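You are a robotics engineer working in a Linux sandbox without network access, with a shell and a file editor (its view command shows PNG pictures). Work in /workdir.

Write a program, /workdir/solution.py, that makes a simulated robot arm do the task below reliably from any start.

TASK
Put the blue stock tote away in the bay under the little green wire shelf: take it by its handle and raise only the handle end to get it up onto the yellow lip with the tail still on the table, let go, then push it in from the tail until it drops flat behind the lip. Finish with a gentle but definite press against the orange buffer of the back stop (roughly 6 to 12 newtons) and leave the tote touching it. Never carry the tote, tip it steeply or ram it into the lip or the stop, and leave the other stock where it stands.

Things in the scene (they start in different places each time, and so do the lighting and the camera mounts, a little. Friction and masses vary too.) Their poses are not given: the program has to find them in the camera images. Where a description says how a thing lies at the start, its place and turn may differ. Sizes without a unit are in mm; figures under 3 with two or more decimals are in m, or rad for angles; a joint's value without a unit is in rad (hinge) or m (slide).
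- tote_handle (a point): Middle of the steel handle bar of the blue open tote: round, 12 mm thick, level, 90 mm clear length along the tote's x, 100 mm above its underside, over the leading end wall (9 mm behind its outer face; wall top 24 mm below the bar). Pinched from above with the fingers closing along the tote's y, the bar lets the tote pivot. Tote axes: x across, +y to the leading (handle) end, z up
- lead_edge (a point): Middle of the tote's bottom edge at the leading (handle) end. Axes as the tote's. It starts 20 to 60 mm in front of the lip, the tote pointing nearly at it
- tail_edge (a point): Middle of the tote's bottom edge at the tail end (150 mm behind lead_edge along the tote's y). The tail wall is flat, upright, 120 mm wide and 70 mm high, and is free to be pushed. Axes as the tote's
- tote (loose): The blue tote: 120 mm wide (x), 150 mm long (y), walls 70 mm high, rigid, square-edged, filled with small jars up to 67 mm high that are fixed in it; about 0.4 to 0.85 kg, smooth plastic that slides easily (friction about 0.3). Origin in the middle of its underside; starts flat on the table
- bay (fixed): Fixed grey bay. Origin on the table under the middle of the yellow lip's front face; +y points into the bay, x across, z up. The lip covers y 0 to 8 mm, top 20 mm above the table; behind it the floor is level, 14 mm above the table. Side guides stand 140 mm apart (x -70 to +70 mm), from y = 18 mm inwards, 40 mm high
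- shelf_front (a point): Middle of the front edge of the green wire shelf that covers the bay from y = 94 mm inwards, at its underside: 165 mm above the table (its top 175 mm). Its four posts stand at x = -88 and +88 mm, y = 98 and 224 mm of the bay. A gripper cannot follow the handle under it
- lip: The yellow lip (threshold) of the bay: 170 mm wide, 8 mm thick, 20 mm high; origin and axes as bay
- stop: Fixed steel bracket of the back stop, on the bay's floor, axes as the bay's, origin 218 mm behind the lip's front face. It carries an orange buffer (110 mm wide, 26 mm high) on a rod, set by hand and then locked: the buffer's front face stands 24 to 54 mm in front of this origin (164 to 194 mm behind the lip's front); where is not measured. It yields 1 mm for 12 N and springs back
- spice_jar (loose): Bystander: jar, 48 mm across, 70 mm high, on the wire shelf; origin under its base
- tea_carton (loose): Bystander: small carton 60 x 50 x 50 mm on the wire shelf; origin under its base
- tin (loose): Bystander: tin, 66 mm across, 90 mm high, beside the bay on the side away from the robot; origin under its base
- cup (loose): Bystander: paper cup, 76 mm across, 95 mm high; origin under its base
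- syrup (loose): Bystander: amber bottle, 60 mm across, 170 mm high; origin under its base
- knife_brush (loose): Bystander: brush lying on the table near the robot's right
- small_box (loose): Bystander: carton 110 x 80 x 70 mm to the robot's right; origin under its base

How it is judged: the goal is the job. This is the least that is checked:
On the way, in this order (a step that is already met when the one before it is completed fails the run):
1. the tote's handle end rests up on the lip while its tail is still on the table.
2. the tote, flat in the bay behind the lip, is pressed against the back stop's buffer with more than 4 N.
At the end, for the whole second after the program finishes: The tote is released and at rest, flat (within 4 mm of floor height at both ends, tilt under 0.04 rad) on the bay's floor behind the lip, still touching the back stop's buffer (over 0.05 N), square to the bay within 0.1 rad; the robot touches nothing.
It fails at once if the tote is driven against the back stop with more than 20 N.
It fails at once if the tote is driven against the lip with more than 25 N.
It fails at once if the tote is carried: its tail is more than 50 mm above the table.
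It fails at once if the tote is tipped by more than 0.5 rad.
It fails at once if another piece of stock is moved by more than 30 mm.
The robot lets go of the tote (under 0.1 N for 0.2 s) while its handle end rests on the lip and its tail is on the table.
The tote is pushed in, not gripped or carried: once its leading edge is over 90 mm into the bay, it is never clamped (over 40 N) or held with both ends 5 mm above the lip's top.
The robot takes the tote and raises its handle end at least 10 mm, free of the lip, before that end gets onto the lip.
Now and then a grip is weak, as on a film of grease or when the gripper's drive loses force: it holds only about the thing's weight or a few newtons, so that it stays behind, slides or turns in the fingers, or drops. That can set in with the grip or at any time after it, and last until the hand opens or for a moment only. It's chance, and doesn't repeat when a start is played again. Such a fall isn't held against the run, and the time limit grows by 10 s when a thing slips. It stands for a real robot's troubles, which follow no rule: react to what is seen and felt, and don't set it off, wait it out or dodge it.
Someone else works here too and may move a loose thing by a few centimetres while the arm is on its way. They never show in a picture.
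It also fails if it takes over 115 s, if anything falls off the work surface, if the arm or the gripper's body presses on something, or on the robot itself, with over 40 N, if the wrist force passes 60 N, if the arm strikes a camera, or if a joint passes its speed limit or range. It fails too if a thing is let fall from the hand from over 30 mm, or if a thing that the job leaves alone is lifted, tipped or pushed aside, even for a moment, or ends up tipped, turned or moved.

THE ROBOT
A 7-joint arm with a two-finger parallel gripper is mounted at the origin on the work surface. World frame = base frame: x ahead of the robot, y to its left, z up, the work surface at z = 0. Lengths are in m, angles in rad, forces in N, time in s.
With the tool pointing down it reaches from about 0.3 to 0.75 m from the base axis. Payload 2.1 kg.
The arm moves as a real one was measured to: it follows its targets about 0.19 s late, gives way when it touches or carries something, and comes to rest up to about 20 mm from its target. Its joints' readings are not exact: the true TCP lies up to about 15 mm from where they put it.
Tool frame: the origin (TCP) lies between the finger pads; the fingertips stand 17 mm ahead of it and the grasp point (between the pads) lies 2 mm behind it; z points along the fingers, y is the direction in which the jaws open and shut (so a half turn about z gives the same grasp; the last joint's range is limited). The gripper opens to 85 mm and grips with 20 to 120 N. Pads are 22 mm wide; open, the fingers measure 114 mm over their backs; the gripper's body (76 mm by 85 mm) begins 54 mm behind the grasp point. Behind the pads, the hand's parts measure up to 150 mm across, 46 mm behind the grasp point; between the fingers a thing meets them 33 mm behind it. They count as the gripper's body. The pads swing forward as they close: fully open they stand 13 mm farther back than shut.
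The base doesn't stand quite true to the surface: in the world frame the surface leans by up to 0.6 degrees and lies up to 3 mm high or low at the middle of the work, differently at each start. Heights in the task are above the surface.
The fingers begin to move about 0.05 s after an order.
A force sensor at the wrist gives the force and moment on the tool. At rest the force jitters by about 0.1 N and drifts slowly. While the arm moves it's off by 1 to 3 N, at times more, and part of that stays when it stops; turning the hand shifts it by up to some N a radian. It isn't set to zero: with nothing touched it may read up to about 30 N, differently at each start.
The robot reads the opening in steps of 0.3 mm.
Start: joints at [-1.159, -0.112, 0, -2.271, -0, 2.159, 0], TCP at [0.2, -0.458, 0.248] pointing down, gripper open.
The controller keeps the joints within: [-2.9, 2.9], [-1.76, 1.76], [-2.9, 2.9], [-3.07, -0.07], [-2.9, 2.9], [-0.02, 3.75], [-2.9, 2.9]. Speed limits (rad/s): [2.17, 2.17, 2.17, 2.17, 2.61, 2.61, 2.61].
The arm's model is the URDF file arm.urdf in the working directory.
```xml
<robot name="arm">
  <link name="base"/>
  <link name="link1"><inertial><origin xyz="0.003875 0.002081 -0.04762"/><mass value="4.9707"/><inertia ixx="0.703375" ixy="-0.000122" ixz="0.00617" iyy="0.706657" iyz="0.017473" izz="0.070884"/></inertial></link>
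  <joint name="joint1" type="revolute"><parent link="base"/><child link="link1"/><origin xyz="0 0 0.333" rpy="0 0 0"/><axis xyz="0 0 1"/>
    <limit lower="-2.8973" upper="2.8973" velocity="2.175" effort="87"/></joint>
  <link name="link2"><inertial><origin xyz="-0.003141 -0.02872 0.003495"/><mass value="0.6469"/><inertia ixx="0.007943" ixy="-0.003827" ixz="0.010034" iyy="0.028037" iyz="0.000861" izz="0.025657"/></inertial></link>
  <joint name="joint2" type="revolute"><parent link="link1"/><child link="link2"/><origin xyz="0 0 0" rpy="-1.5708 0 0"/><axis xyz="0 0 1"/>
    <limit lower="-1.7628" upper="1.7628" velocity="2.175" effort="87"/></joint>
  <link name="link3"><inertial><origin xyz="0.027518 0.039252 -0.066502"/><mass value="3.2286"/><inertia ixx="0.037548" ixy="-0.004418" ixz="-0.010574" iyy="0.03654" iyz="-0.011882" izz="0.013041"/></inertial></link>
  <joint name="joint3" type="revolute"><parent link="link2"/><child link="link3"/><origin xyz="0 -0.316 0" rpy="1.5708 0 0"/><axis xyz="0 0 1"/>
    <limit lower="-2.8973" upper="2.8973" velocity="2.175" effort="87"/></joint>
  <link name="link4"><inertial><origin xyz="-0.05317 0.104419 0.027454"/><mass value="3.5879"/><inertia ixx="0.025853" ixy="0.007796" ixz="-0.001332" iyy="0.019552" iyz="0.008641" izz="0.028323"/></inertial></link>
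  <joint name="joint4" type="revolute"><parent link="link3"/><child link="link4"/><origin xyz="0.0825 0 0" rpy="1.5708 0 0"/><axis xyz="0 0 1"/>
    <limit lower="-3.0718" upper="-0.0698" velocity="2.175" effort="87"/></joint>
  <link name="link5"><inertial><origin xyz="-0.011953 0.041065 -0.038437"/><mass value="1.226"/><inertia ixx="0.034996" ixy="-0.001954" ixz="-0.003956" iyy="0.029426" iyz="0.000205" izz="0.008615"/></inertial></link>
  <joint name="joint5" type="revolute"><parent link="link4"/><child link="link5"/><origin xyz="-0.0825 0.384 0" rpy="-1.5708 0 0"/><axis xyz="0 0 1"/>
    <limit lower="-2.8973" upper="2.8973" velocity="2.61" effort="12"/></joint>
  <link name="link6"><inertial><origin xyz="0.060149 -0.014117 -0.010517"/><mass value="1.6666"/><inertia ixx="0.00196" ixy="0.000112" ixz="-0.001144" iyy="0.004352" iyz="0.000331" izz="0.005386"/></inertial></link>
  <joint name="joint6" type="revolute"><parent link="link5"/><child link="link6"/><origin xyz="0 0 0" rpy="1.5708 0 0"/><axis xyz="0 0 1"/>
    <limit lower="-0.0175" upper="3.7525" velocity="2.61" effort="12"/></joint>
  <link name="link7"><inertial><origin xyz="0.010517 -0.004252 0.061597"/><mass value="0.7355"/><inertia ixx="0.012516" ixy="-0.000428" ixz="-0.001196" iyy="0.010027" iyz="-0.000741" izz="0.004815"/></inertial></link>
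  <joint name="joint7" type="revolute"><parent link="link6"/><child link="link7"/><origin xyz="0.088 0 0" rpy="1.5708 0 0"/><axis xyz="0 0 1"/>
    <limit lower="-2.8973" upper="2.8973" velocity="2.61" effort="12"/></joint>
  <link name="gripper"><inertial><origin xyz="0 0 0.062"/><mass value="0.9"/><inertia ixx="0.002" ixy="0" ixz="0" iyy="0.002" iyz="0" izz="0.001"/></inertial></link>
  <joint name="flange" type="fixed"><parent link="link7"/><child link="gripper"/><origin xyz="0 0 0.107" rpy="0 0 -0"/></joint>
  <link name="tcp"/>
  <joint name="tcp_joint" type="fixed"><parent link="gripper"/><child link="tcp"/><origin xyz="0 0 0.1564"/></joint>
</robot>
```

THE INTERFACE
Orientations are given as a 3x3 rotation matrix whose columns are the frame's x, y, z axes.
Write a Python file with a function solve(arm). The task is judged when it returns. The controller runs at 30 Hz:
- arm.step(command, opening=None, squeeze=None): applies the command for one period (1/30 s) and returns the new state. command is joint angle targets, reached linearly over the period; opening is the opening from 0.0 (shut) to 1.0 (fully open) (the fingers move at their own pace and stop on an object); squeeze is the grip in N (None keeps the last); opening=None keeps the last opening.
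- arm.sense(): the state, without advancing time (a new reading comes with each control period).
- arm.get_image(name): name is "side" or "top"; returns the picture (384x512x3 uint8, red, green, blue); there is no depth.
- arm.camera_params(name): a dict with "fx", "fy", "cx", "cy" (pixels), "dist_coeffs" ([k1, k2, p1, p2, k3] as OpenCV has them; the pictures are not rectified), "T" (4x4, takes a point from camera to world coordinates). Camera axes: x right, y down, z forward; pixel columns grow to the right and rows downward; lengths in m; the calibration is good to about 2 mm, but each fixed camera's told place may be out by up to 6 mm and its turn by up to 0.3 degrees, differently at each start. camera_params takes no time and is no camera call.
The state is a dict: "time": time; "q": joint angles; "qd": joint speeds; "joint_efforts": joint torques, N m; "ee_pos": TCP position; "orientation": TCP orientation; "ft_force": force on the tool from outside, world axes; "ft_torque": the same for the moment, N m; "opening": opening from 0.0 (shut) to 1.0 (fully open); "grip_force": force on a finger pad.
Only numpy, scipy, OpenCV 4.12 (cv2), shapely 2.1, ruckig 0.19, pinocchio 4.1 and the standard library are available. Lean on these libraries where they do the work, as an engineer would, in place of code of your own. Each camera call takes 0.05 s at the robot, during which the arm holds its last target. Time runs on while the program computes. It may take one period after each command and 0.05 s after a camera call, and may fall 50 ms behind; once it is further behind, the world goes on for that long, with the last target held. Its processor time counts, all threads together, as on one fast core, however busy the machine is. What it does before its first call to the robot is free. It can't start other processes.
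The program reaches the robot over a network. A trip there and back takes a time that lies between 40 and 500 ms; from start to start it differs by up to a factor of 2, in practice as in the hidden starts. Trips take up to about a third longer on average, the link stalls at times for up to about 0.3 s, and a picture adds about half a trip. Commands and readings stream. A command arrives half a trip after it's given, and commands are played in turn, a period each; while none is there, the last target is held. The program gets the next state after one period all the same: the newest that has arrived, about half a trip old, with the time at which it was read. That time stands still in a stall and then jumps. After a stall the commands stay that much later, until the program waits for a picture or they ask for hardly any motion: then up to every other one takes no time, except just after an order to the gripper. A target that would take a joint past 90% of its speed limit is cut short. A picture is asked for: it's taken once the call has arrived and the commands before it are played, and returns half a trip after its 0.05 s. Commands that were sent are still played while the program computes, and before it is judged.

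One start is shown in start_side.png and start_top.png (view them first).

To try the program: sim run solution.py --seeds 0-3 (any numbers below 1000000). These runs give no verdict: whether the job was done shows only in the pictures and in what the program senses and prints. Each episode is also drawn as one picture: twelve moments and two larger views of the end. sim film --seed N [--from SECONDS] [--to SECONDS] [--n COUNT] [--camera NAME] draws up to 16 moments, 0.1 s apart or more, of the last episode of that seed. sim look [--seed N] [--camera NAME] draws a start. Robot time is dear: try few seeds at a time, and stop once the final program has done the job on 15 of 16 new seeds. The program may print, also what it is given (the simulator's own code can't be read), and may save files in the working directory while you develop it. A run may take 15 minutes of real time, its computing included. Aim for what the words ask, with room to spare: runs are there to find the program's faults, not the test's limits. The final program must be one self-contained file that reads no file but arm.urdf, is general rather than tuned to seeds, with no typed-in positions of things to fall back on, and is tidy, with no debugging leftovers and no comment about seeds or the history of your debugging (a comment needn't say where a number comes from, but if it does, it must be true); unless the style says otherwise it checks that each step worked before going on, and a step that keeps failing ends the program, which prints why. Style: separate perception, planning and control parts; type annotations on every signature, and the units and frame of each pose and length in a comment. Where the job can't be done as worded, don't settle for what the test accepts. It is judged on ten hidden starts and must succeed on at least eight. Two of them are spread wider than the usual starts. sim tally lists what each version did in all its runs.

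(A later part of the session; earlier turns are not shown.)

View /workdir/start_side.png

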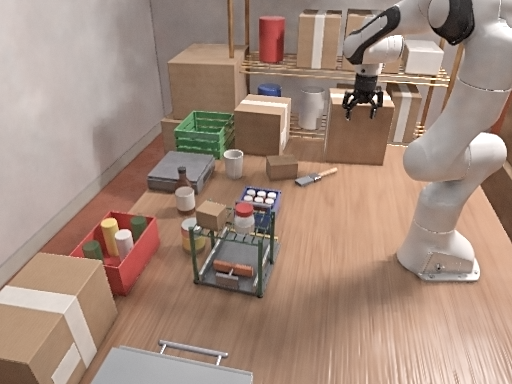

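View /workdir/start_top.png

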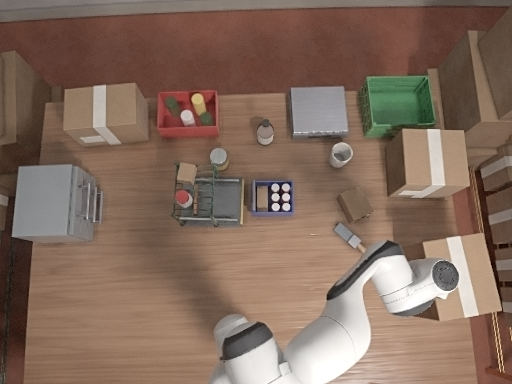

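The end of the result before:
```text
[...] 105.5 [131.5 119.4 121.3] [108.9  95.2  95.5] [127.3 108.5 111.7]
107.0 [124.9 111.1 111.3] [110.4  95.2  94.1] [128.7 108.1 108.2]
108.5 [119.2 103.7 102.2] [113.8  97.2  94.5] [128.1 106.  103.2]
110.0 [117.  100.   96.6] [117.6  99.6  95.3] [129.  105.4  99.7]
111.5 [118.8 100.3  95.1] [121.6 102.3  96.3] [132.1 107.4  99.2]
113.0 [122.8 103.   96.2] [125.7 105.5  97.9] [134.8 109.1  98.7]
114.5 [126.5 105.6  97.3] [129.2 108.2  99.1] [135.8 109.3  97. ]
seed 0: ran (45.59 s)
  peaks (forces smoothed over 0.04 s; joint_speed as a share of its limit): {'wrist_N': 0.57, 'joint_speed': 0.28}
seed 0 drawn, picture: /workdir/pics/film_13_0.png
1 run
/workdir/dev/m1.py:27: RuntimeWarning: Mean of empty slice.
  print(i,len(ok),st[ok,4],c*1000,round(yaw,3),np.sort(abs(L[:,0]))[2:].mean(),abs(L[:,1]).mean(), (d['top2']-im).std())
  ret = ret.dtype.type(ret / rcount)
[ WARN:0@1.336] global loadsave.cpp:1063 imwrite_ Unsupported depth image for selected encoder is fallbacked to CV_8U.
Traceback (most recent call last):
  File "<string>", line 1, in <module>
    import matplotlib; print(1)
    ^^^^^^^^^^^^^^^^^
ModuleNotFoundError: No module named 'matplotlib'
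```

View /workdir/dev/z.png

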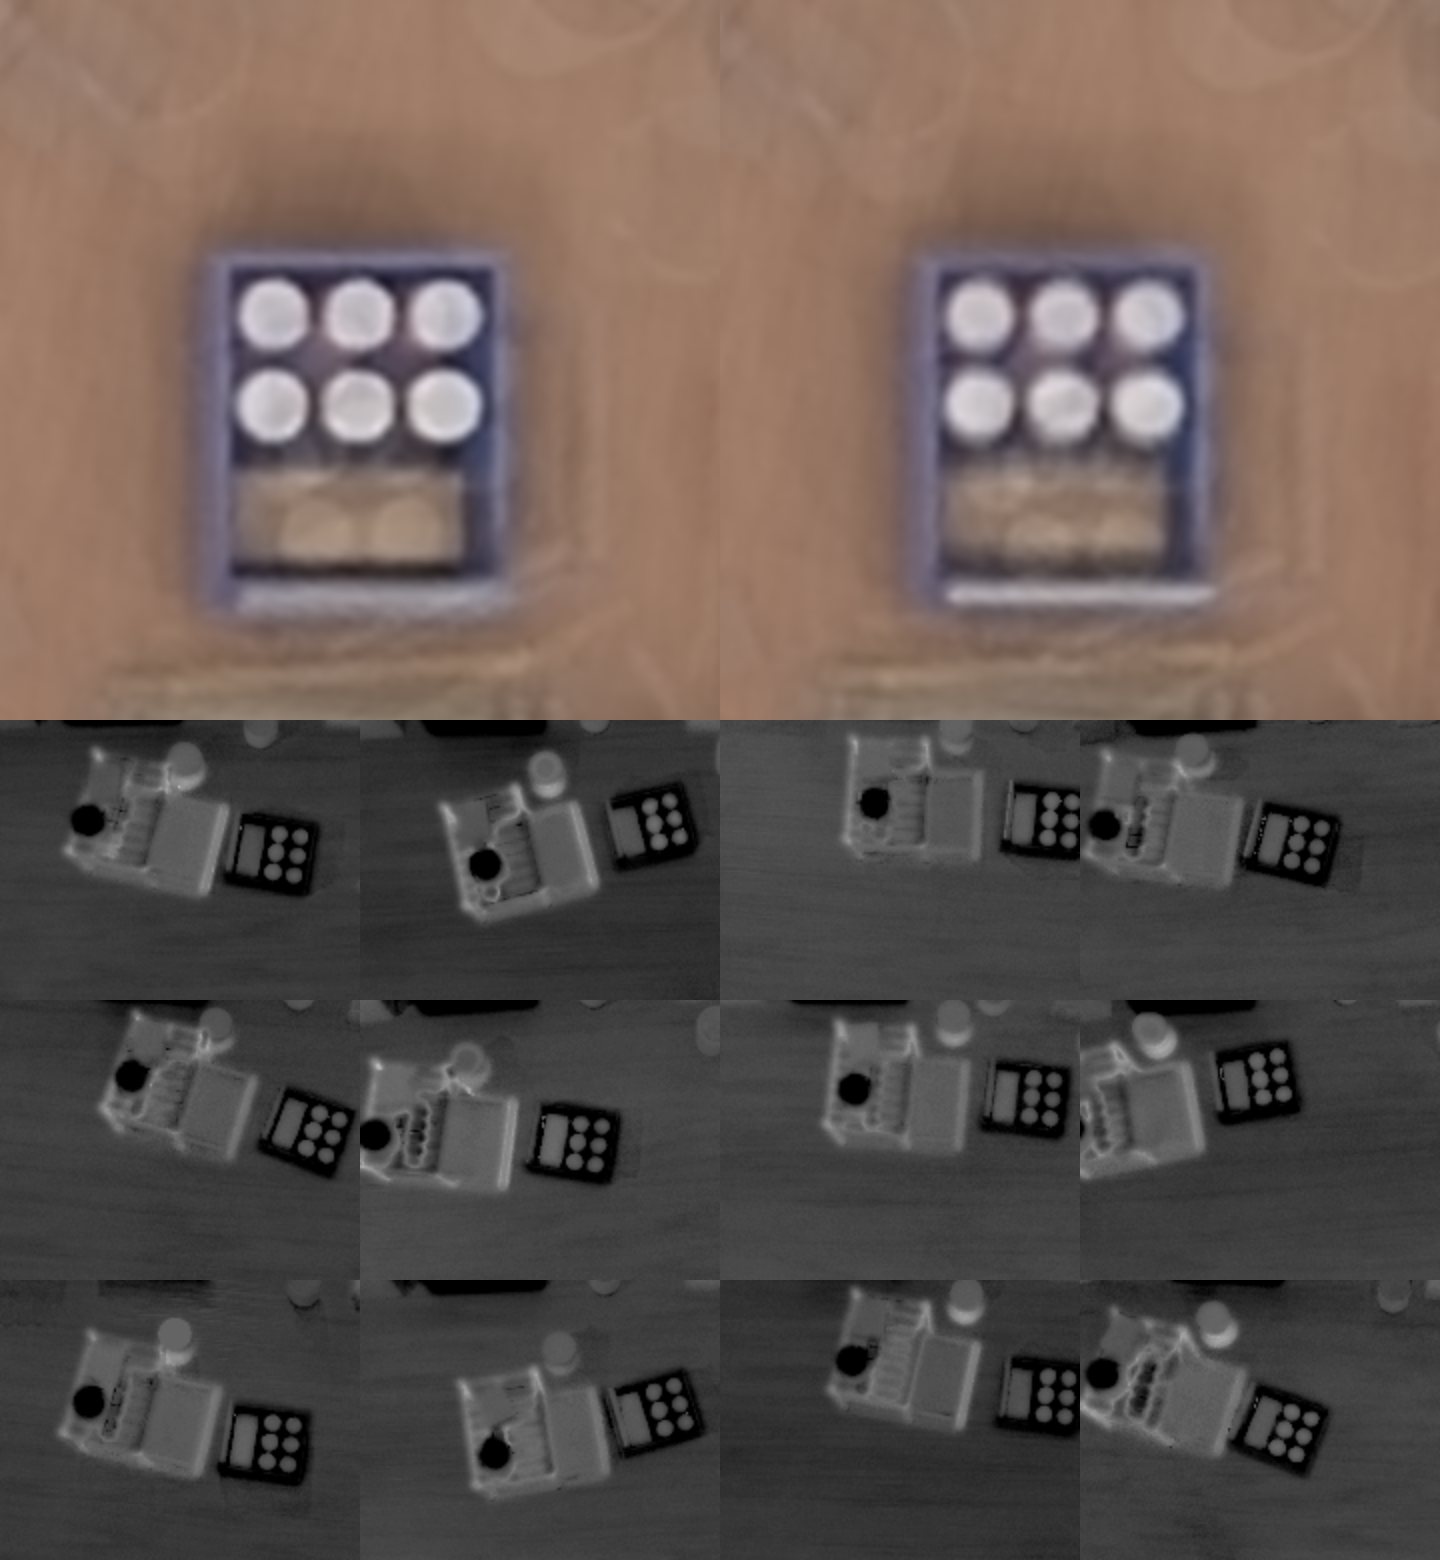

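```bash
cd /workdir/dev; cat > a1.py <<'E'
from m1 import *
log,ims,cp=pickle.load(open("p1.pkl","rb"))
f0=log[0]['ft_force']
for s in log[::12]: print(round(s['time'],2),s['p']*1000,(s['ee_pos']-s['p'])*1000,(s['q']-s['cmd'])*1000,s['ft_force']-f0,round(s['opening'],2))
rows=[]
for n in("top","side"):
  r=[]
  for m in ims[1:]:
    u=proj(cp[n],m['s']['ee_pos']); x,y=u.astype(int)
    c=cv2.resize(m[n][y-50:y+40,x-40:x+40,::-1],None,fx=5,fy=5,interpolation=cv2.INTER_CUBIC); cv2.circle(c,(int((u[0]-x+40.5)*5),int((u[1]-y+50.5)*5)),3,(0,0,255),-1); r.append(c)
  rows.append(np.hstack(r))
cv2.imwrite("z.png",np.vstack(rows))
E
python3 a1.py
```

View /workdir/dev/z.png

```text
0.57 [ 200.  -457.9  246.2] [-0. -0.  0.] [-0.  0.  0.  0.  0.  0. -0.] [0. 0. 0.] 1.0
0.96 [ 203.9 -449.8  246.3] [-3.9 -8.  -1. ] [-12.3   9.6   0.    5.2  -3.9  16.6 -19.8] [-0.2 -0.2  0. ] 1.0
1.37 [ 221.6 -412.3  246.7] [-18.8 -41.6  -3.8] [ -61.7   43.2   -0.    24.4  -28.    85.6 -104.1] [-0.5  0.6 -0.3] 1.0
1.77 [ 253.9 -344.1  247.5] [-29.8 -75.1  -9.3] [-106.7   79.3    0.    49.5  -71.9  129.4 -172.4] [-0.6  0.6 -0.5] 1.0
2.17 [ 293.3 -261.   248.4] [-35.4 -91.3  -8.4] [-131.6   68.     0.    53.1 -121.3  119.2 -206.5] [-0.6 -0.3 -0.3] 1.0
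2.58 [ 329.  -185.5  249.3] [-29.8 -81.2  -8.1] [-117.7   45.9    0.1   47.1 -136.7   67.4 -180.5] [-0.5 -0.3  0.9] 1.0
2.98 [ 352.  -136.8  249.8] [-17.3 -54.7  -8.5] [ -77.6   34.     0.2   36.  -105.2   29.3 -120.1] [ 0.9 -0.3  0.7] 1.0
3.38 [ 359.7 -120.5  250. ] [ -3.4 -23.7  -8.8] [-27.3  32.    0.2  21.5 -46.6  19.6 -57. ] [ 0.1 -0.5  0.1] 1.0
3.75 [ 360. -120.  248.] [ 2.6 -9.6 -6.9] [ -4.6  29.3   0.2  16.9 -17.6  14.7 -26.6] [ 0.4 -0.   0.3] 1.0
4.16 [ 360.  -120.   222.1] [ 2.  -8.3 18.1] [-10.1  -8.7   0.2  44.3 -26.1 -48.    4.3] [ 0.6 -1.   0.6] 1.0
4.56 [ 360.  -120.   170.3] [-3.6 -3.6 53.5] [ -19.8  -92.8    0.2   53.4  -48.9 -140.    68. ] [0.8 0.7 0.6] 1.0
4.97 [ 360.  -120.   121.3] [-3.7 -2.2 50.1] [ -18.  -111.     0.2   24.5  -59.8 -125.9   91. ] [ 0.9 -0.3  1.2] 1.0
5.38 [ 360.  -120.   100.8] [-3.8 -1.9 20.4] [-11.4 -48.3   0.2   6.8 -40.3 -57.7  54.4] [0.3 0.1 0.5] 1.0
5.77 [ 360. -120.  100.] [-4.  -1.7  0.5] [ -6.3   2.6   0.2   6.6 -22.8 -16.8  26.8] [ 0.7 -0.4  0.5] 1.0
6.17 [ 360. -120.  100.] [-4.  -1.8 -0.2] [ -6.    4.5   0.2   6.6 -22.  -14.7  25.7] [ 0.5 -0.1  0.7] 1.0
6.56 [ 360. -120.  100.] [-4.  -1.8 -0.2] [ -6.    4.5   0.2   6.6 -22.  -14.7  25.7] [ 0.5 -0.2  0.6] 1.0
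6.97 [ 360. -120.  100.] [-3.9 -1.8 -0.2] [ -6.    4.5   0.2   6.6 -22.  -14.7  25.7] [ 0.4 -0.1  0.7] 1.0
8.01 [ 360. -120.  100.] [-3.9 -1.8 -0.2] [ -6.    4.5   0.2   6.6 -22.  -14.6  25.7] [ 0.5 -0.1  0.7] 0.82
8.41 [ 360. -120.  100.] [-3.9 -1.8 -0.2] [ -6.    4.5   0.2   6.6 -22.  -14.6  25.7] [ 0.5 -0.1  0.6] 0.1
8.81 [ 360. -120.  100.] [-3.9 -1.8 -0.2] [ -6.    4.5   0.2   6.6 -22.  -14.6  25.7] [ 0.5 -0.1  0.7] 0.0
9.8 [ 360.  -119.7  100. ] [-3.9 -2.1 -0.2] [ -6.7   4.9   0.2   7.2 -22.5 -15.   25.4] [ 0.5 -0.1  0.7] 0.0
10.18 [ 360.  -115.7  100. ] [-3.7 -5.8 -0.2] [-14.3  10.2   0.2  14.8 -27.2 -19.3  22.6] [ 0.5 -0.   0.7] 0.0
10.59 [ 360.  -111.7  100. ] [-1.9 -6.5 -0.2] [-14.6  15.5   0.2  21.7 -27.2 -22.1  19.8] [ 0.5 -0.2  0.9] 0.0
10.99 [ 360.  -107.7  100. ] [-1.6 -6.9 -1.3] [-15.4  20.7   0.2  24.6 -27.1 -22.2  16.9] [ 0.4 -0.3  0.5] 0.0
11.4 [ 360.  -103.7  100. ] [-1.3 -7.1 -2.5] [-15.5  25.9   0.2  27.1 -26.6 -21.9  14. ] [ 0.4 -0.5  0.6] 0.0
11.81 [360.  -99.7 100. ] [-0.9 -7.2 -3.6] [-15.7  31.    0.2  29.6 -26.1 -21.5  11. ] [ 0.4 -0.4  0.8] 0.0
12.21 [360.  -95.7 100. ] [-0.6 -7.4 -4.7] [-16.   36.1   0.2  32.1 -25.7 -21.3   8. ] [ 0.5 -0.5  0.8] 0.0
12.6 [360.  -91.7 100. ] [-0.2 -7.6 -5.8] [-16.6  41.    0.2  34.7 -25.5 -21.2   4.9] [0.7 0.  0.9] 0.0
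13.01 [360.  -87.7 100. ] [-0.1 -7.6 -6.3] [-16.8  43.1   0.2  35.5 -25.  -21.1   1.8] [ 0.7 -0.7  0.7] 0.0
13.38 [360.  -83.7 100. ] [-0.1 -7.9 -6.2] [-17.8  43.2   0.2  35.5 -25.  -21.4  -1.3] [ 0.4 -0.3  0.5] 0.0
13.81 [360.  -79.7 100. ] [-0.1 -7.6 -6.3] [-17.7  43.    0.2  34.8 -24.2 -21.   -4.5] [ 0.3 -0.4  0.7] 0.0
14.19 [360.  -75.7 100. ] [-0.1 -7.8 -6.3] [-18.6  43.3   0.2  34.8 -24.1 -21.2  -7.7] [ 0.4 -0.3  0.7] 0.0
14.6 [360.  -71.7 100. ] [-0.1 -7.7 -6.4] [-18.9  43.3   0.2  34.3 -23.5 -21.  -11. ] [ 0.4 -0.2  0.7] 0.0
15.0 [360.  -67.7 100. ] [-0.1 -7.7 -6.4] [-19.4  43.4   0.2  34.  -23.1 -21.  -14.3] [ 0.3 -0.4  0.5] 0.0
15.41 [360.  -63.7 100. ] [-0.1 -7.6 -6.5] [-19.6  43.4   0.2  33.5 -22.5 -20.8 -17.6] [ 0.4 -0.6  1. ] 0.0
15.8 [360.  -59.9 100. ] [-0.1 -7.4 -6.5] [-19.7  43.4   0.2  33.  -21.8 -20.6 -20.8] [ 0.6 -0.   0.6] 0.0
16.2 [360.  -58.9 100. ] [-0.2 -4.8 -6.6] [-13.5  40.4   0.2  28.5 -17.3 -17.6 -21.6] [ 0.5 -0.4  0.5] 0.0
16.61 [360.  -57.9 100. ] [-0.3 -4.8 -6.5] [-13.7  39.9   0.2  28.  -17.1 -17.4 -22.5] [ 0.5 -0.3  0.6] 0.0
16.99 [360.  -56.9 100. ] [-0.3 -4.9 -6.6] [-14.   40.1   0.2  28.1 -17.1 -17.5 -23.3] [ 0.5 -0.5  0.7] 0.0
17.38 [360.  -55.9 100. ] [-0.3 -4.9 -6.6] [-14.2  40.2   0.2  28.1 -17.  -17.5 -24.2] [ 0.5 -0.5  0.6] 0.0
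17.8 [360.  -54.9 100. ] [-0.3 -4.8 -6.6] [-14.2  40.2   0.2  28.  -16.8 -17.5 -25. ] [ 0.4 -0.3  0.7] 0.0
18.21 [360.  -53.9 100. ] [-0.3 -4.8 -6.6] [-14.2  40.2   0.2  27.9 -16.7 -17.4 -25.9] [ 0.2 -0.3  0.5] 0.0
18.6 [360.  -52.9 100. ] [-0.3 -4.9 -6.6] [-14.4  40.3   0.2  27.8 -16.6 -17.5 -26.8] [ 0.3 -0.2  0.8] 0.0
18.98 [360.  -51.9 100. ] [-0.3 -5.  -6.6] [-14.8  40.4   0.2  27.9 -16.6 -17.6 -27.6] [ 0.5 -0.4  0.6] 0.0
19.41 [360.  -50.9 100. ] [-0.3 -4.9 -6.6] [-14.6  40.4   0.2  27.8 -16.5 -17.5 -27.7] [ 0.4 -0.3  0.5] 0.0
19.79 [360. -50. 100.] [-0.3 -4.8 -6.6] [-14.6  40.3   0.2  27.7 -16.5 -17.4 -27.7] [ 0.4 -0.1  0.7] 0.0
20.21 [360. -50. 100.] [-0.3 -3.8 -6.6] [-12.1  39.3   0.2  26.2 -14.9 -16.3 -26.8] [ 0.4 -0.1  0.8] 0.0
20.58 [360. -50. 100.] [-0.3 -3.8 -6.6] [-11.8  39.    0.2  26.  -14.8 -16.2 -26.7] [ 0.5 -0.2  0.7] 0.0
21.0 [360. -50. 100.] [-0.3 -3.8 -6.6] [-11.8  39.    0.2  26.  -14.8 -16.2 -26.7] [ 0.5 -0.2  0.7] 0.0
21.39 [360.  -50.7 100. ] [-0.3 -3.1 -6.6] [-10.2  38.3   0.2  25.  -13.7 -15.4 -26.1] [ 0.5 -0.2  0.8] 0.0
21.79 [360.  -52.7 100. ] [-0.3 -1.2 -6.6] [ -5.2  36.2   0.2  22.1 -10.4 -12.8 -24.4] [ 0.6 -0.   0.7] 0.0
22.15 [360.  -54.7 100. ] [-0.1  0.7 -6.7] [ -0.2  34.1   0.2  19.1  -7.1  -9.9 -22.6] [ 0.4 -0.1  0.6] 0.0
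22.61 [360.  -56.7 100. ] [-0.   2.5 -6.7] [  4.8  31.9   0.2  16.1  -3.8  -6.8 -20.9] [ 0.3 -0.   0.7] 0.0
23.01 [360.  -58.7 100. ] [ 0.1  4.2 -6.7] [  9.7  29.7  -0.2  13.1  -0.6  -3.9 -19.2] [0.4 0.  0.8] 0.0
23.39 [360.  -60.7 100. ] [-0.1  5.4 -6.8] [ 14.6  27.5  -2.4  10.1   2.7  -1.7 -17.5] [ 0.4 -0.   0.6] 0.0
23.79 [360.  -62.7 100. ] [-0.2  6.3 -6.8] [ 17.4  25.3  -3.4   7.    5.9   0.5 -15.8] [0.6 0.  0.8] 0.0
24.06 [360.  -64.7 100. ] [-0.4  7.2 -6.8] [ 19.4  23.1  -3.4   3.9   9.1   2.7 -14.1] [0.4 0.  0.4] 0.0
24.57 [360.  -66.7 100. ] [-0.7  7.4 -6.8] [ 19.1  20.8  -3.4   0.7  12.3   4.9 -12.5] [0.5 0.  0.8] 0.0
25.01 [360.  -68.7 100. ] [-1.   7.9 -6.8] [ 19.7  18.5  -3.4  -2.4  15.5   7.1 -10.8] [ 0.3 -0.2  0.8] 0.0
25.41 [360.  -70.1 100.4] [-1.   7.8 -7. ] [ 19.3  18.   -3.4  -4.3  18.4   9.6 -10.4] [0.4 0.3 0.7] 0.0
25.78 [360.  -76.1 118.3] [ -0.5  12.  -24.6] [ 36.   58.7  -3.4 -13.3  51.1  56.9 -37.5] [0.5 0.1 0.9] 0.13
26.2 [360.  -91.9 165.7] [  1.4  23.1 -69.4] [ 80.7 145.5  -3.4 -52.8 110.9 186.5 -96.3] [ 0.1 -0.4 -0.4] 0.85
26.59 [ 360.  -109.5  218.5] [  3.9  27.4 -90. ] [  92.8  151.5   -3.4 -101.6  106.8  248.6 -109. ] [-0.2  0.1  1. ] 1.0
26.92 [ 360.  -119.   247.1] [  5.1  22.2 -72.6] [  71.4   95.5   -3.4 -105.7   71.5  203.7  -80. ] [0.4 0.6 0.3] 1.0
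27.37 [ 360.1 -120.   250. ] [  5.3   6.5 -23.5] [ 24.7  28.   -3.4 -37.6  28.4  73.7 -37.8] [ 0.2 -0.   0.5] 1.0
27.77 [ 365.9 -117.5  248.7] [-0.3 -0.5 -9.3] [-13.3   5.2  -3.4 -27.4  36.2  28.8   8.1] [ 0.4 -0.1  0.7] 1.0
28.21 [ 384.9 -109.3  244.7] [-19.5 -10.4  -4.5] [-93.9 -29.9  -3.4 -63.6  81.9  -7.5 125.7] [-0.2  0.   0.6] 1.0
28.42 [415.5 -96.2 238.1] [-46.6 -19.2   4.2] [-193.1  -74.9   -3.4 -102.8  164.   -80.4  288.3] [-0.8 -0.6  1.3] 1.0
28.99 [450.1 -81.4 230.7] [-55. -17.   9.] [-185.6  -70.7   -1.9  -71.9  186.  -146.6  316.6] [ 0.5 -0.2  1.1] 1.0
29.4 [479.2 -68.9 224.5] [-50.8 -15.9   7.4] [-143.8  -49.4   -1.4  -29.8  175.3 -170.   296. ] [-1.6 -0.3  1.6] 1.0
29.8 [495.9 -61.8 220.9] [-34.9  -9.2   3.2] [ -76.9  -28.5   -0.9   -6.4  119.1 -131.7  203.5] [-0.8  1.   0.2] 1.0
30.15 [500. -60. 220.] [-17.7  -2.5   0.1] [-29.1 -13.5  -0.9  -3.3  59.2 -66.5 100. ] [-1.8 -0.3  0.7] 1.0
30.6 [500.  -60.  216.2] [-5.4  1.7  2. ] [ -2.9  -7.3  -0.9   1.3  18.8 -26.5  23.8] [-1.  -0.4  0.2] 1.0
30.99 [500. -60. 196.] [-4.1  1.7 21.5] [ -1.6 -34.8  -0.9  23.6  15.7 -72.7  15.1] [-1.3 -0.2  0.8] 1.0
31.41 [500.  -60.  174.9] [-1.7  1.2 27.8] [ -1.6 -41.4  -0.9  34.5  15.6 -89.7  14.7] [-1.1 -0.6  0.8] 1.0
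31.8 [500. -60. 170.] [-1.7  0.9  8.7] [ -1.6 -10.9  -0.9  16.6  15.2 -43.4  14.4] [-0.7 -0.2  0.1] 1.0
32.17 [500. -60. 170.] [-1.5  0.8 -1. ] [ -1.6   6.8  -0.9  10.1  15.1 -20.2  14.2] [-1.1 -0.2  0.5] 1.0
32.59 [500. -60. 170.] [-1.3  0.8 -1. ] [ -1.6   7.2  -0.9  10.1  15.1 -19.4  14.2] [-1.1 -0.3  0.4] 1.0
33.0 [500. -60. 170.] [-1.3  0.8 -1. ] [ -1.6   7.2  -0.9  10.1  15.1 -19.4  14.2] [-1.  -0.3  0.4] 1.0
33.97 [500. -60. 170.] [-1.3  0.8 -1. ] [ -2.3   7.2  -0.3  10.1  15.  -19.3  14.2] [-1.2 -0.3  0.4] 1.0
34.39 [500. -60. 170.] [-1.3  1.  -1. ] [-35.1   7.2  32.9  10.1  14.4 -19.3  14.7] [-1.2 -0.5  0.4] 1.0
34.8 [500. -60. 170.] [-1.  3. -1.] [-130.7    7.   132.7   10.1   12.4  -19.2   16.1] [-1.  -0.1  0.3] 1.0
35.2 [500. -60. 170.] [-1.1  2.1 -1. ] [-223.1    6.5  223.9   10.1    9.   -19.2   18.6] [-1.1 -0.2  0.3] 1.0
35.6 [500. -60. 170.] [-1.1  1.6 -0.7] [-261.1    5.2  261.9   10.1    4.7  -19.2   21.7] [-1.1 -0.4  0.2] 1.0
36.0 [500. -60. 170.] [-1.2  1.  -0.2] [-232.3    3.4  233.2    9.7    0.2  -19.2   24.3] [-1.1 -0.4  0.5] 1.0
36.4 [500. -60. 170.] [-1.5  0.7  0.2] [-149.7    2.   150.9    8.5   -3.   -19.1   25.4] [-1.  -0.1  0.1] 1.0
36.78 [500. -60. 170.] [-1.7  0.6  0.5] [-60.4   1.5  62.1   7.5  -3.8 -19.1  25.2] [-1.2 -0.2  0.2] 1.0
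37.21 [500. -60. 170.] [-1.9  0.7  0.6] [-16.3   1.5  18.2   7.   -3.8 -19.1  24.9] [-0.9 -0.3  0.2] 1.0
37.61 [500. -60. 170.] [-1.9  0.6  0.6] [-13.8   1.5  15.6   6.9  -3.8 -19.1  24.8] [-1.  -0.3  0.2] 1.0
38.63 [500. -60. 170.] [-1.9  0.7  0.6] [-13.3   1.4  15.3   6.7  -4.2 -18.8  24.7] [-1.  -0.3  0.3] 1.0
39.03 [500.  -62.7 170. ] [-1.9  3.3  0.6] [ 10.   -7.4   0.1  -4.  -23.2  -4.4  17.6] [-0.9 -0.3  0.2] 1.0
39.42 [500.  -72.1 170. ] [-2.1 12.1  0.2] [ 95.  -36.2 -55.4 -42.5 -82.2  47.3 -12.7] [-1.2 -0.3  0.5] 1.0
39.85 [500.  -89.4 170. ] [-4.1 19.2 -3.7] [ 199.8  -70.5 -132.4 -105.6 -114.2  131.7  -84.2] [-1.  -0.4  0.2] 1.0
40.23 [ 500.  -112.7  170. ] [-4.7 26.6 -3.1] [ 279.3  -90.1 -180.  -138.2 -122.3  167.8 -159.7] [-1.6  0.4  0.5] 1.0
40.61 [ 500.  -138.7  170. ] [-5.2 31.1 -3.4] [ 328.1  -93.  -210.1 -147.  -113.6  170.7 -222.5] [-0.7  0.4  0. ] 1.0
41.05 [ 500.  -163.4  170. ] [-5.6 26.3 -4.7] [ 287.   -73.2 -189.1 -115.5  -83.2  125.1 -228.2] [-0.7 -0.6  0.4] 1.0
41.44 [ 500.  -182.9  170. ] [-5.7 20.7 -6.1] [ 234.2  -54.7 -160.6  -83.6  -62.8   84.9 -208.8] [ 0.3 -0.4 -0.6] 1.0
41.83 [ 500. -195.  170.] [-5.6 12.3 -7.1] [ 158.   -35.6 -113.6  -55.4  -42.3   55.  -152.4] [-0.7 -0.7  0.3] 1.0
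42.23 [ 500.  -199.6  170. ] [-5.3  3.5 -7.6] [ 79.4 -19.7 -61.2 -37.6 -23.8  40.5 -80.8] [0.8 0.3 1.3] 1.0
42.62 [ 500. -200.  170.] [-4.9 -1.5 -7.7] [ 32.8 -11.1 -28.5 -29.8 -13.2  36.2 -34.4] [ 0.5 -0.2  0.9] 1.0
43.04 [ 500. -200.  170.] [-4.4 -1.8 -7.6] [ 25.4  -9.7 -22.2 -28.3 -11.5  35.6 -24.7] [0.4 0.2 0.8] 1.0
43.45 [ 500. -200.  170.] [-4.4 -1.7 -7.6] [ 25.4  -9.7 -22.  -28.3 -11.5  35.6 -24.2] [0.5 0.1 0.7] 1.0
```

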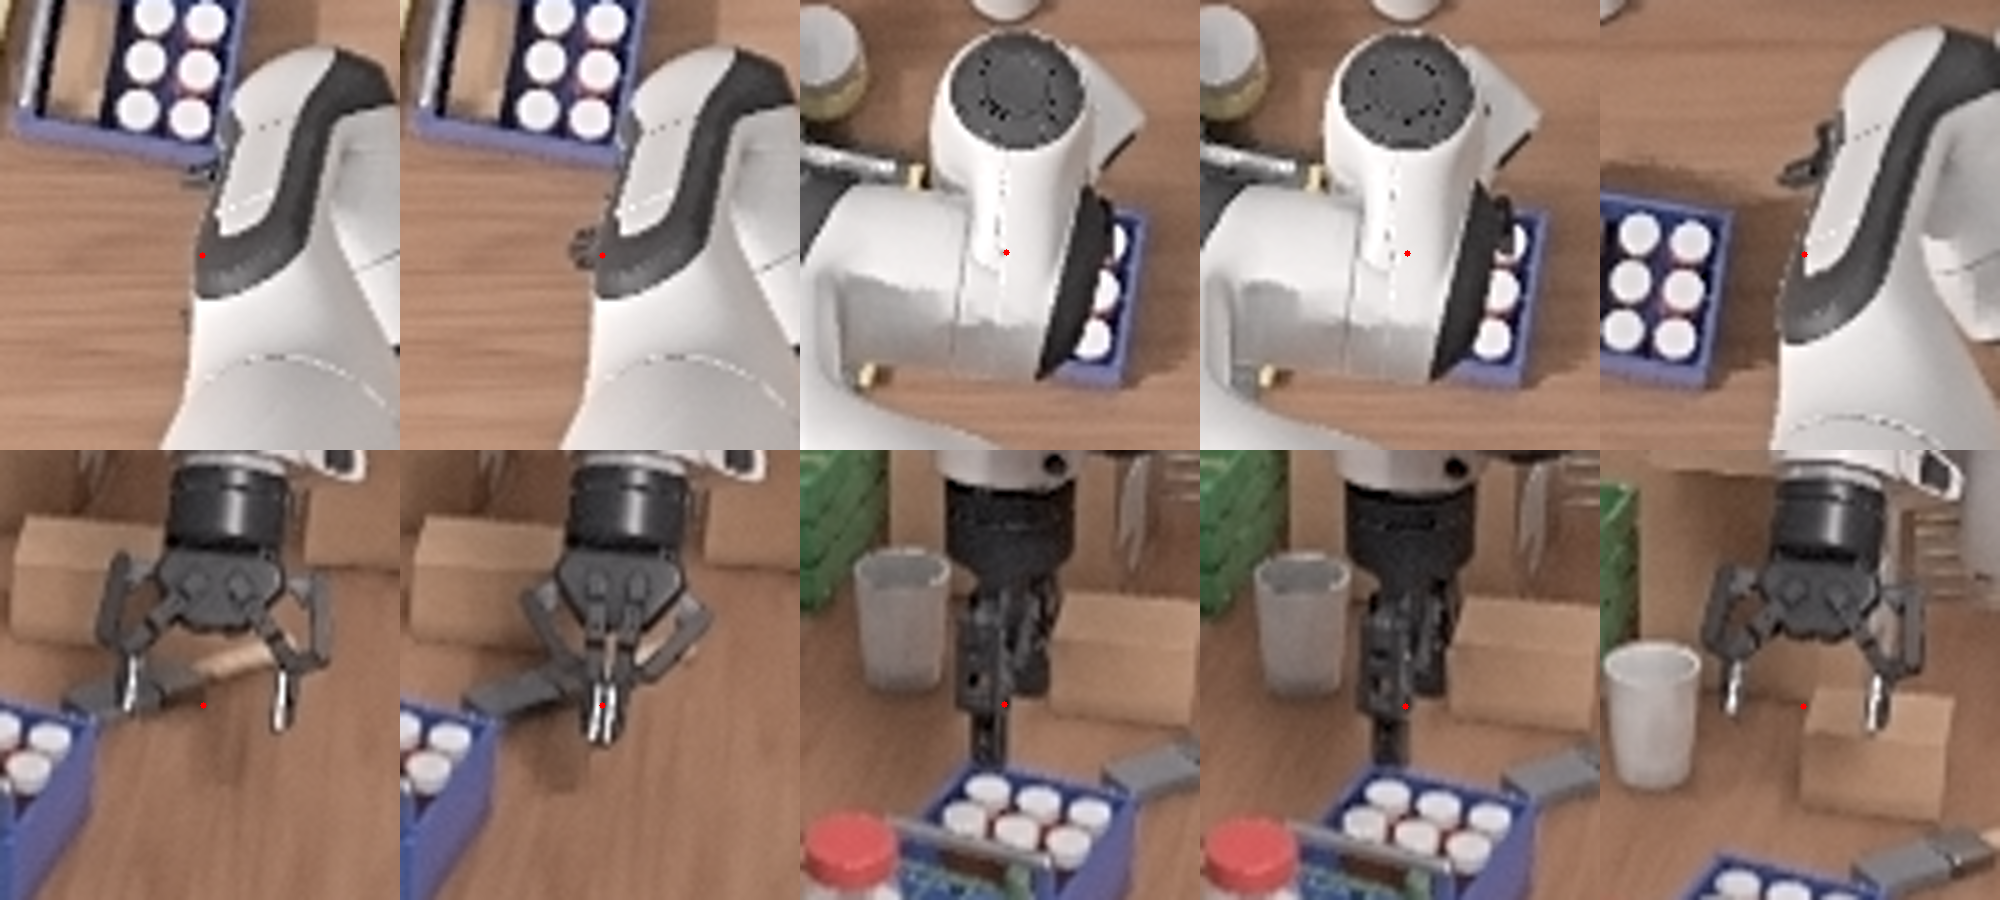

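```bash
cd /workdir/dev; cat > a2.py <<'E'
from m1 import *
import pinocchio as pin
np.set_printoptions(precision=2)
log,ims,cp=pickle.load(open("p1.pkl","rb"))
M=pin.buildModelFromUrdf("../arm.urdf"); D=M.createData(); F=M.getFrameId("tcp")
t=np.array([s['time'] for s in log])
for kx in (400,750):
  print(kx)
  for tt in (6.9,17,19,21,24.6,25.2,33,37.9,43.4):
    i=abs(t-tt).argmin(); s=log[i]; J=pin.computeFrameJacobian(M,D,s['q'],F,pin.LOCAL_WORLD_ALIGNED)
    J[:3]+=pin.skew(s['orientation'][:,2]*.1564)@J[3:]
    Kk=J.T@np.diag([kx]*3+[15]*3)@J+np.diag([40,30,50,25,35,25,10])
    print(tt,Kk@(s['cmd']-s['q']),(s['q']-log[i-12]['q'])*1e3)
# hand, rectified onto the jaw plane
out=[]
for m in (ims[1],ims[2],ims[5]):
    s=m['s']; Y,Z=np.meshgrid(np.arange(-.1,.1,.0004),np.arange(-.18,.04,.0004))
    P=s['ee_pos']+Y[...,None]*s['orientation'][:,1]+Z[...,None]*s['orientation'][:,2]
    r=cv2.remap(m['side'],proj(cp['side'],P).astype(np.float32),None,cv2.INTER_CUBIC); r[::50]=255; r[:,::50]=255; out.append(r)
# lip colours
rows=[]
for i in range(12):
    im=pickle.load(open(f"c{i}.pkl","rb"))['top'].astype(np.float32)
    y=(im[...,1]*1.6-im[...,0]*.6-im[...,2])/(im.mean(-1)+10)
    rows.append(cv2.resize(np.clip(y[130:270,130:310]*600,0,255),(375,280)))
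cv2.imwrite("z.png",np.vstack([np.hstack(out)[:,:1500,::-1],np.dstack([np.vstack([np.hstack(rows[i:i+4]) for i in (0,4,8)])]*3)]).astype(np.uint8))
E
python3 a2.py
```

View /workdir/dev/z.png

```text
400
6.9 [ 0.67 -0.52  0.45  0.18  0.86  0.47 -0.53] [ 0.  0. -0.  0.  0.  0.  0.]
17 [ 0.93 -2.4   0.37 -0.49  0.92  0.45  0.47] [ 2.14 -0.85  0.   -1.36  1.59  1.02 -0.  ]
19 [ 0.95 -2.39  0.36 -0.49  0.93  0.45  0.56] [ 2.12 -0.92 -0.   -1.37  1.58  1.    0.03]
21 [ 0.65 -2.36  0.18 -0.37  0.86  0.47  0.55] [ 0.   -0.    0.   -0.01  0.    0.01  0.  ]
24.6 [-1.93 -2.04 -1.    1.32 -0.32  0.44  0.24] [-5.06 -0.   -0.   -0.   -0.    0.   -0.  ]
25.2 [-1.94 -1.99 -0.97  1.65 -0.56  0.4   0.14] [-4.18  0.    0.    0.    0.    0.   -0.  ]
33 [ 0.68 -0.67  0.65  0.03 -0.92  0.72 -0.55] [ 0.    0.    0.   -0.    0.    0.01  0.  ]
37.9 [ 0.67 -0.14 -0.66 -0.09 -0.04  0.65 -0.55] [ 0.11 -0.   -0.15 -0.    0.    0.   -0.03]
43.4 [-1.26 -0.56  0.98  1.68  0.92 -0.92  0.56] [-0.01 -0.    0.3   0.06  0.    0.    0.57]
750
6.9 [ 1.   -0.57  0.78  0.19  0.89  0.4  -0.53] [ 0.  0. -0.  0.  0.  0.  0.]
17 [ 1.59 -3.26  1.03 -0.49  0.96  0.16  0.47] [ 2.14 -0.85  0.   -1.36  1.59  1.02 -0.  ]
19 [ 1.64 -3.27  1.05 -0.47  0.96  0.16  0.56] [ 2.12 -0.92 -0.   -1.37  1.58  1.    0.03]
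21 [ 1.18 -3.24  0.71 -0.27  0.89  0.24  0.55] [ 0.   -0.    0.   -0.01  0.    0.01  0.  ]
24.6 [-2.77 -3.15 -1.84  2.37 -0.33  0.74  0.24] [-5.06 -0.   -0.   -0.   -0.    0.   -0.  ]
25.2 [-2.83 -3.14 -1.86  2.87 -0.57  0.74  0.14] [-4.18  0.    0.    0.    0.    0.   -0.  ]
33 [ 0.85 -0.86  0.83  0.06 -0.92  0.71 -0.55] [ 0.    0.    0.   -0.    0.    0.01  0.  ]
37.9 [ 0.51 -0.07 -0.82 -0.19 -0.05  0.63 -0.55] [ 0.11 -0.   -0.15 -0.    0.    0.   -0.03]
43.4 [-1.22 -1.6   1.03  2.85  1.01 -0.68  0.56] [-0.01 -0.    0.3   0.06  0.    0.    0.57]
```

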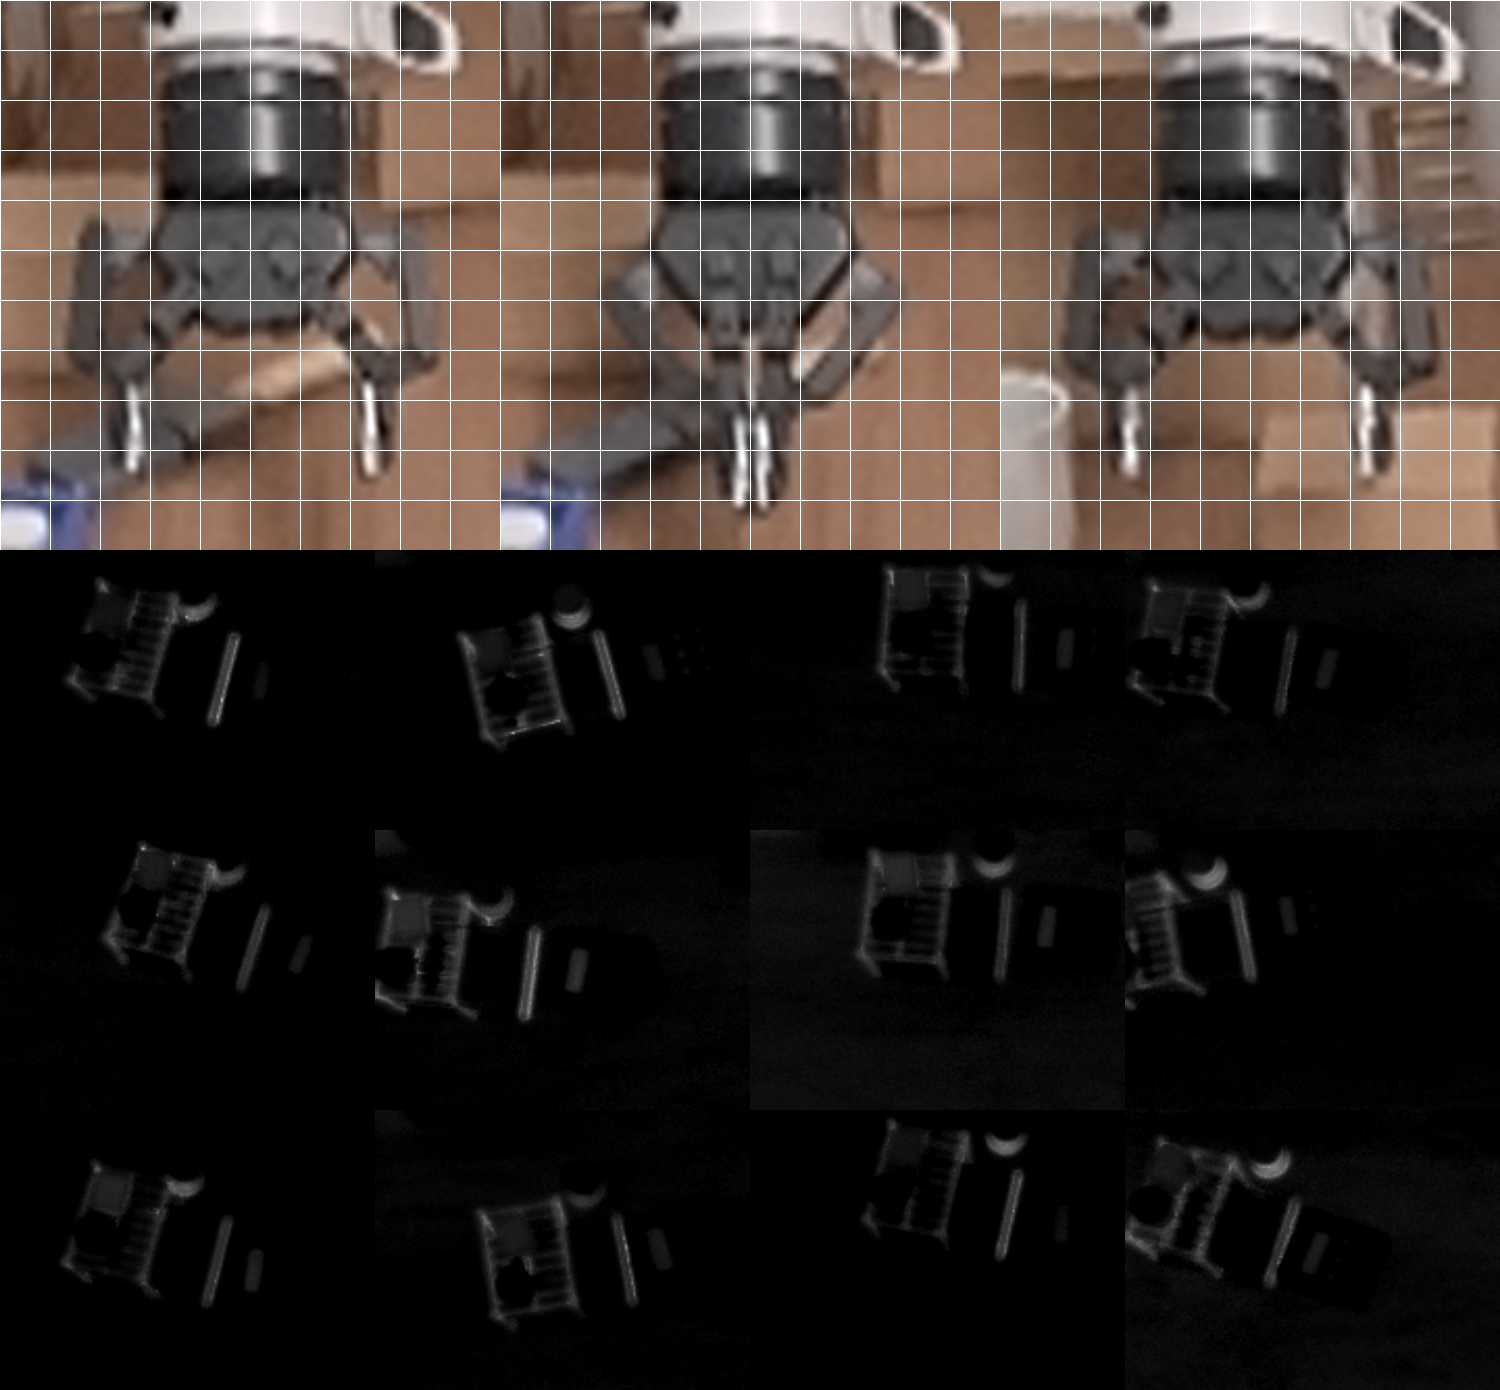

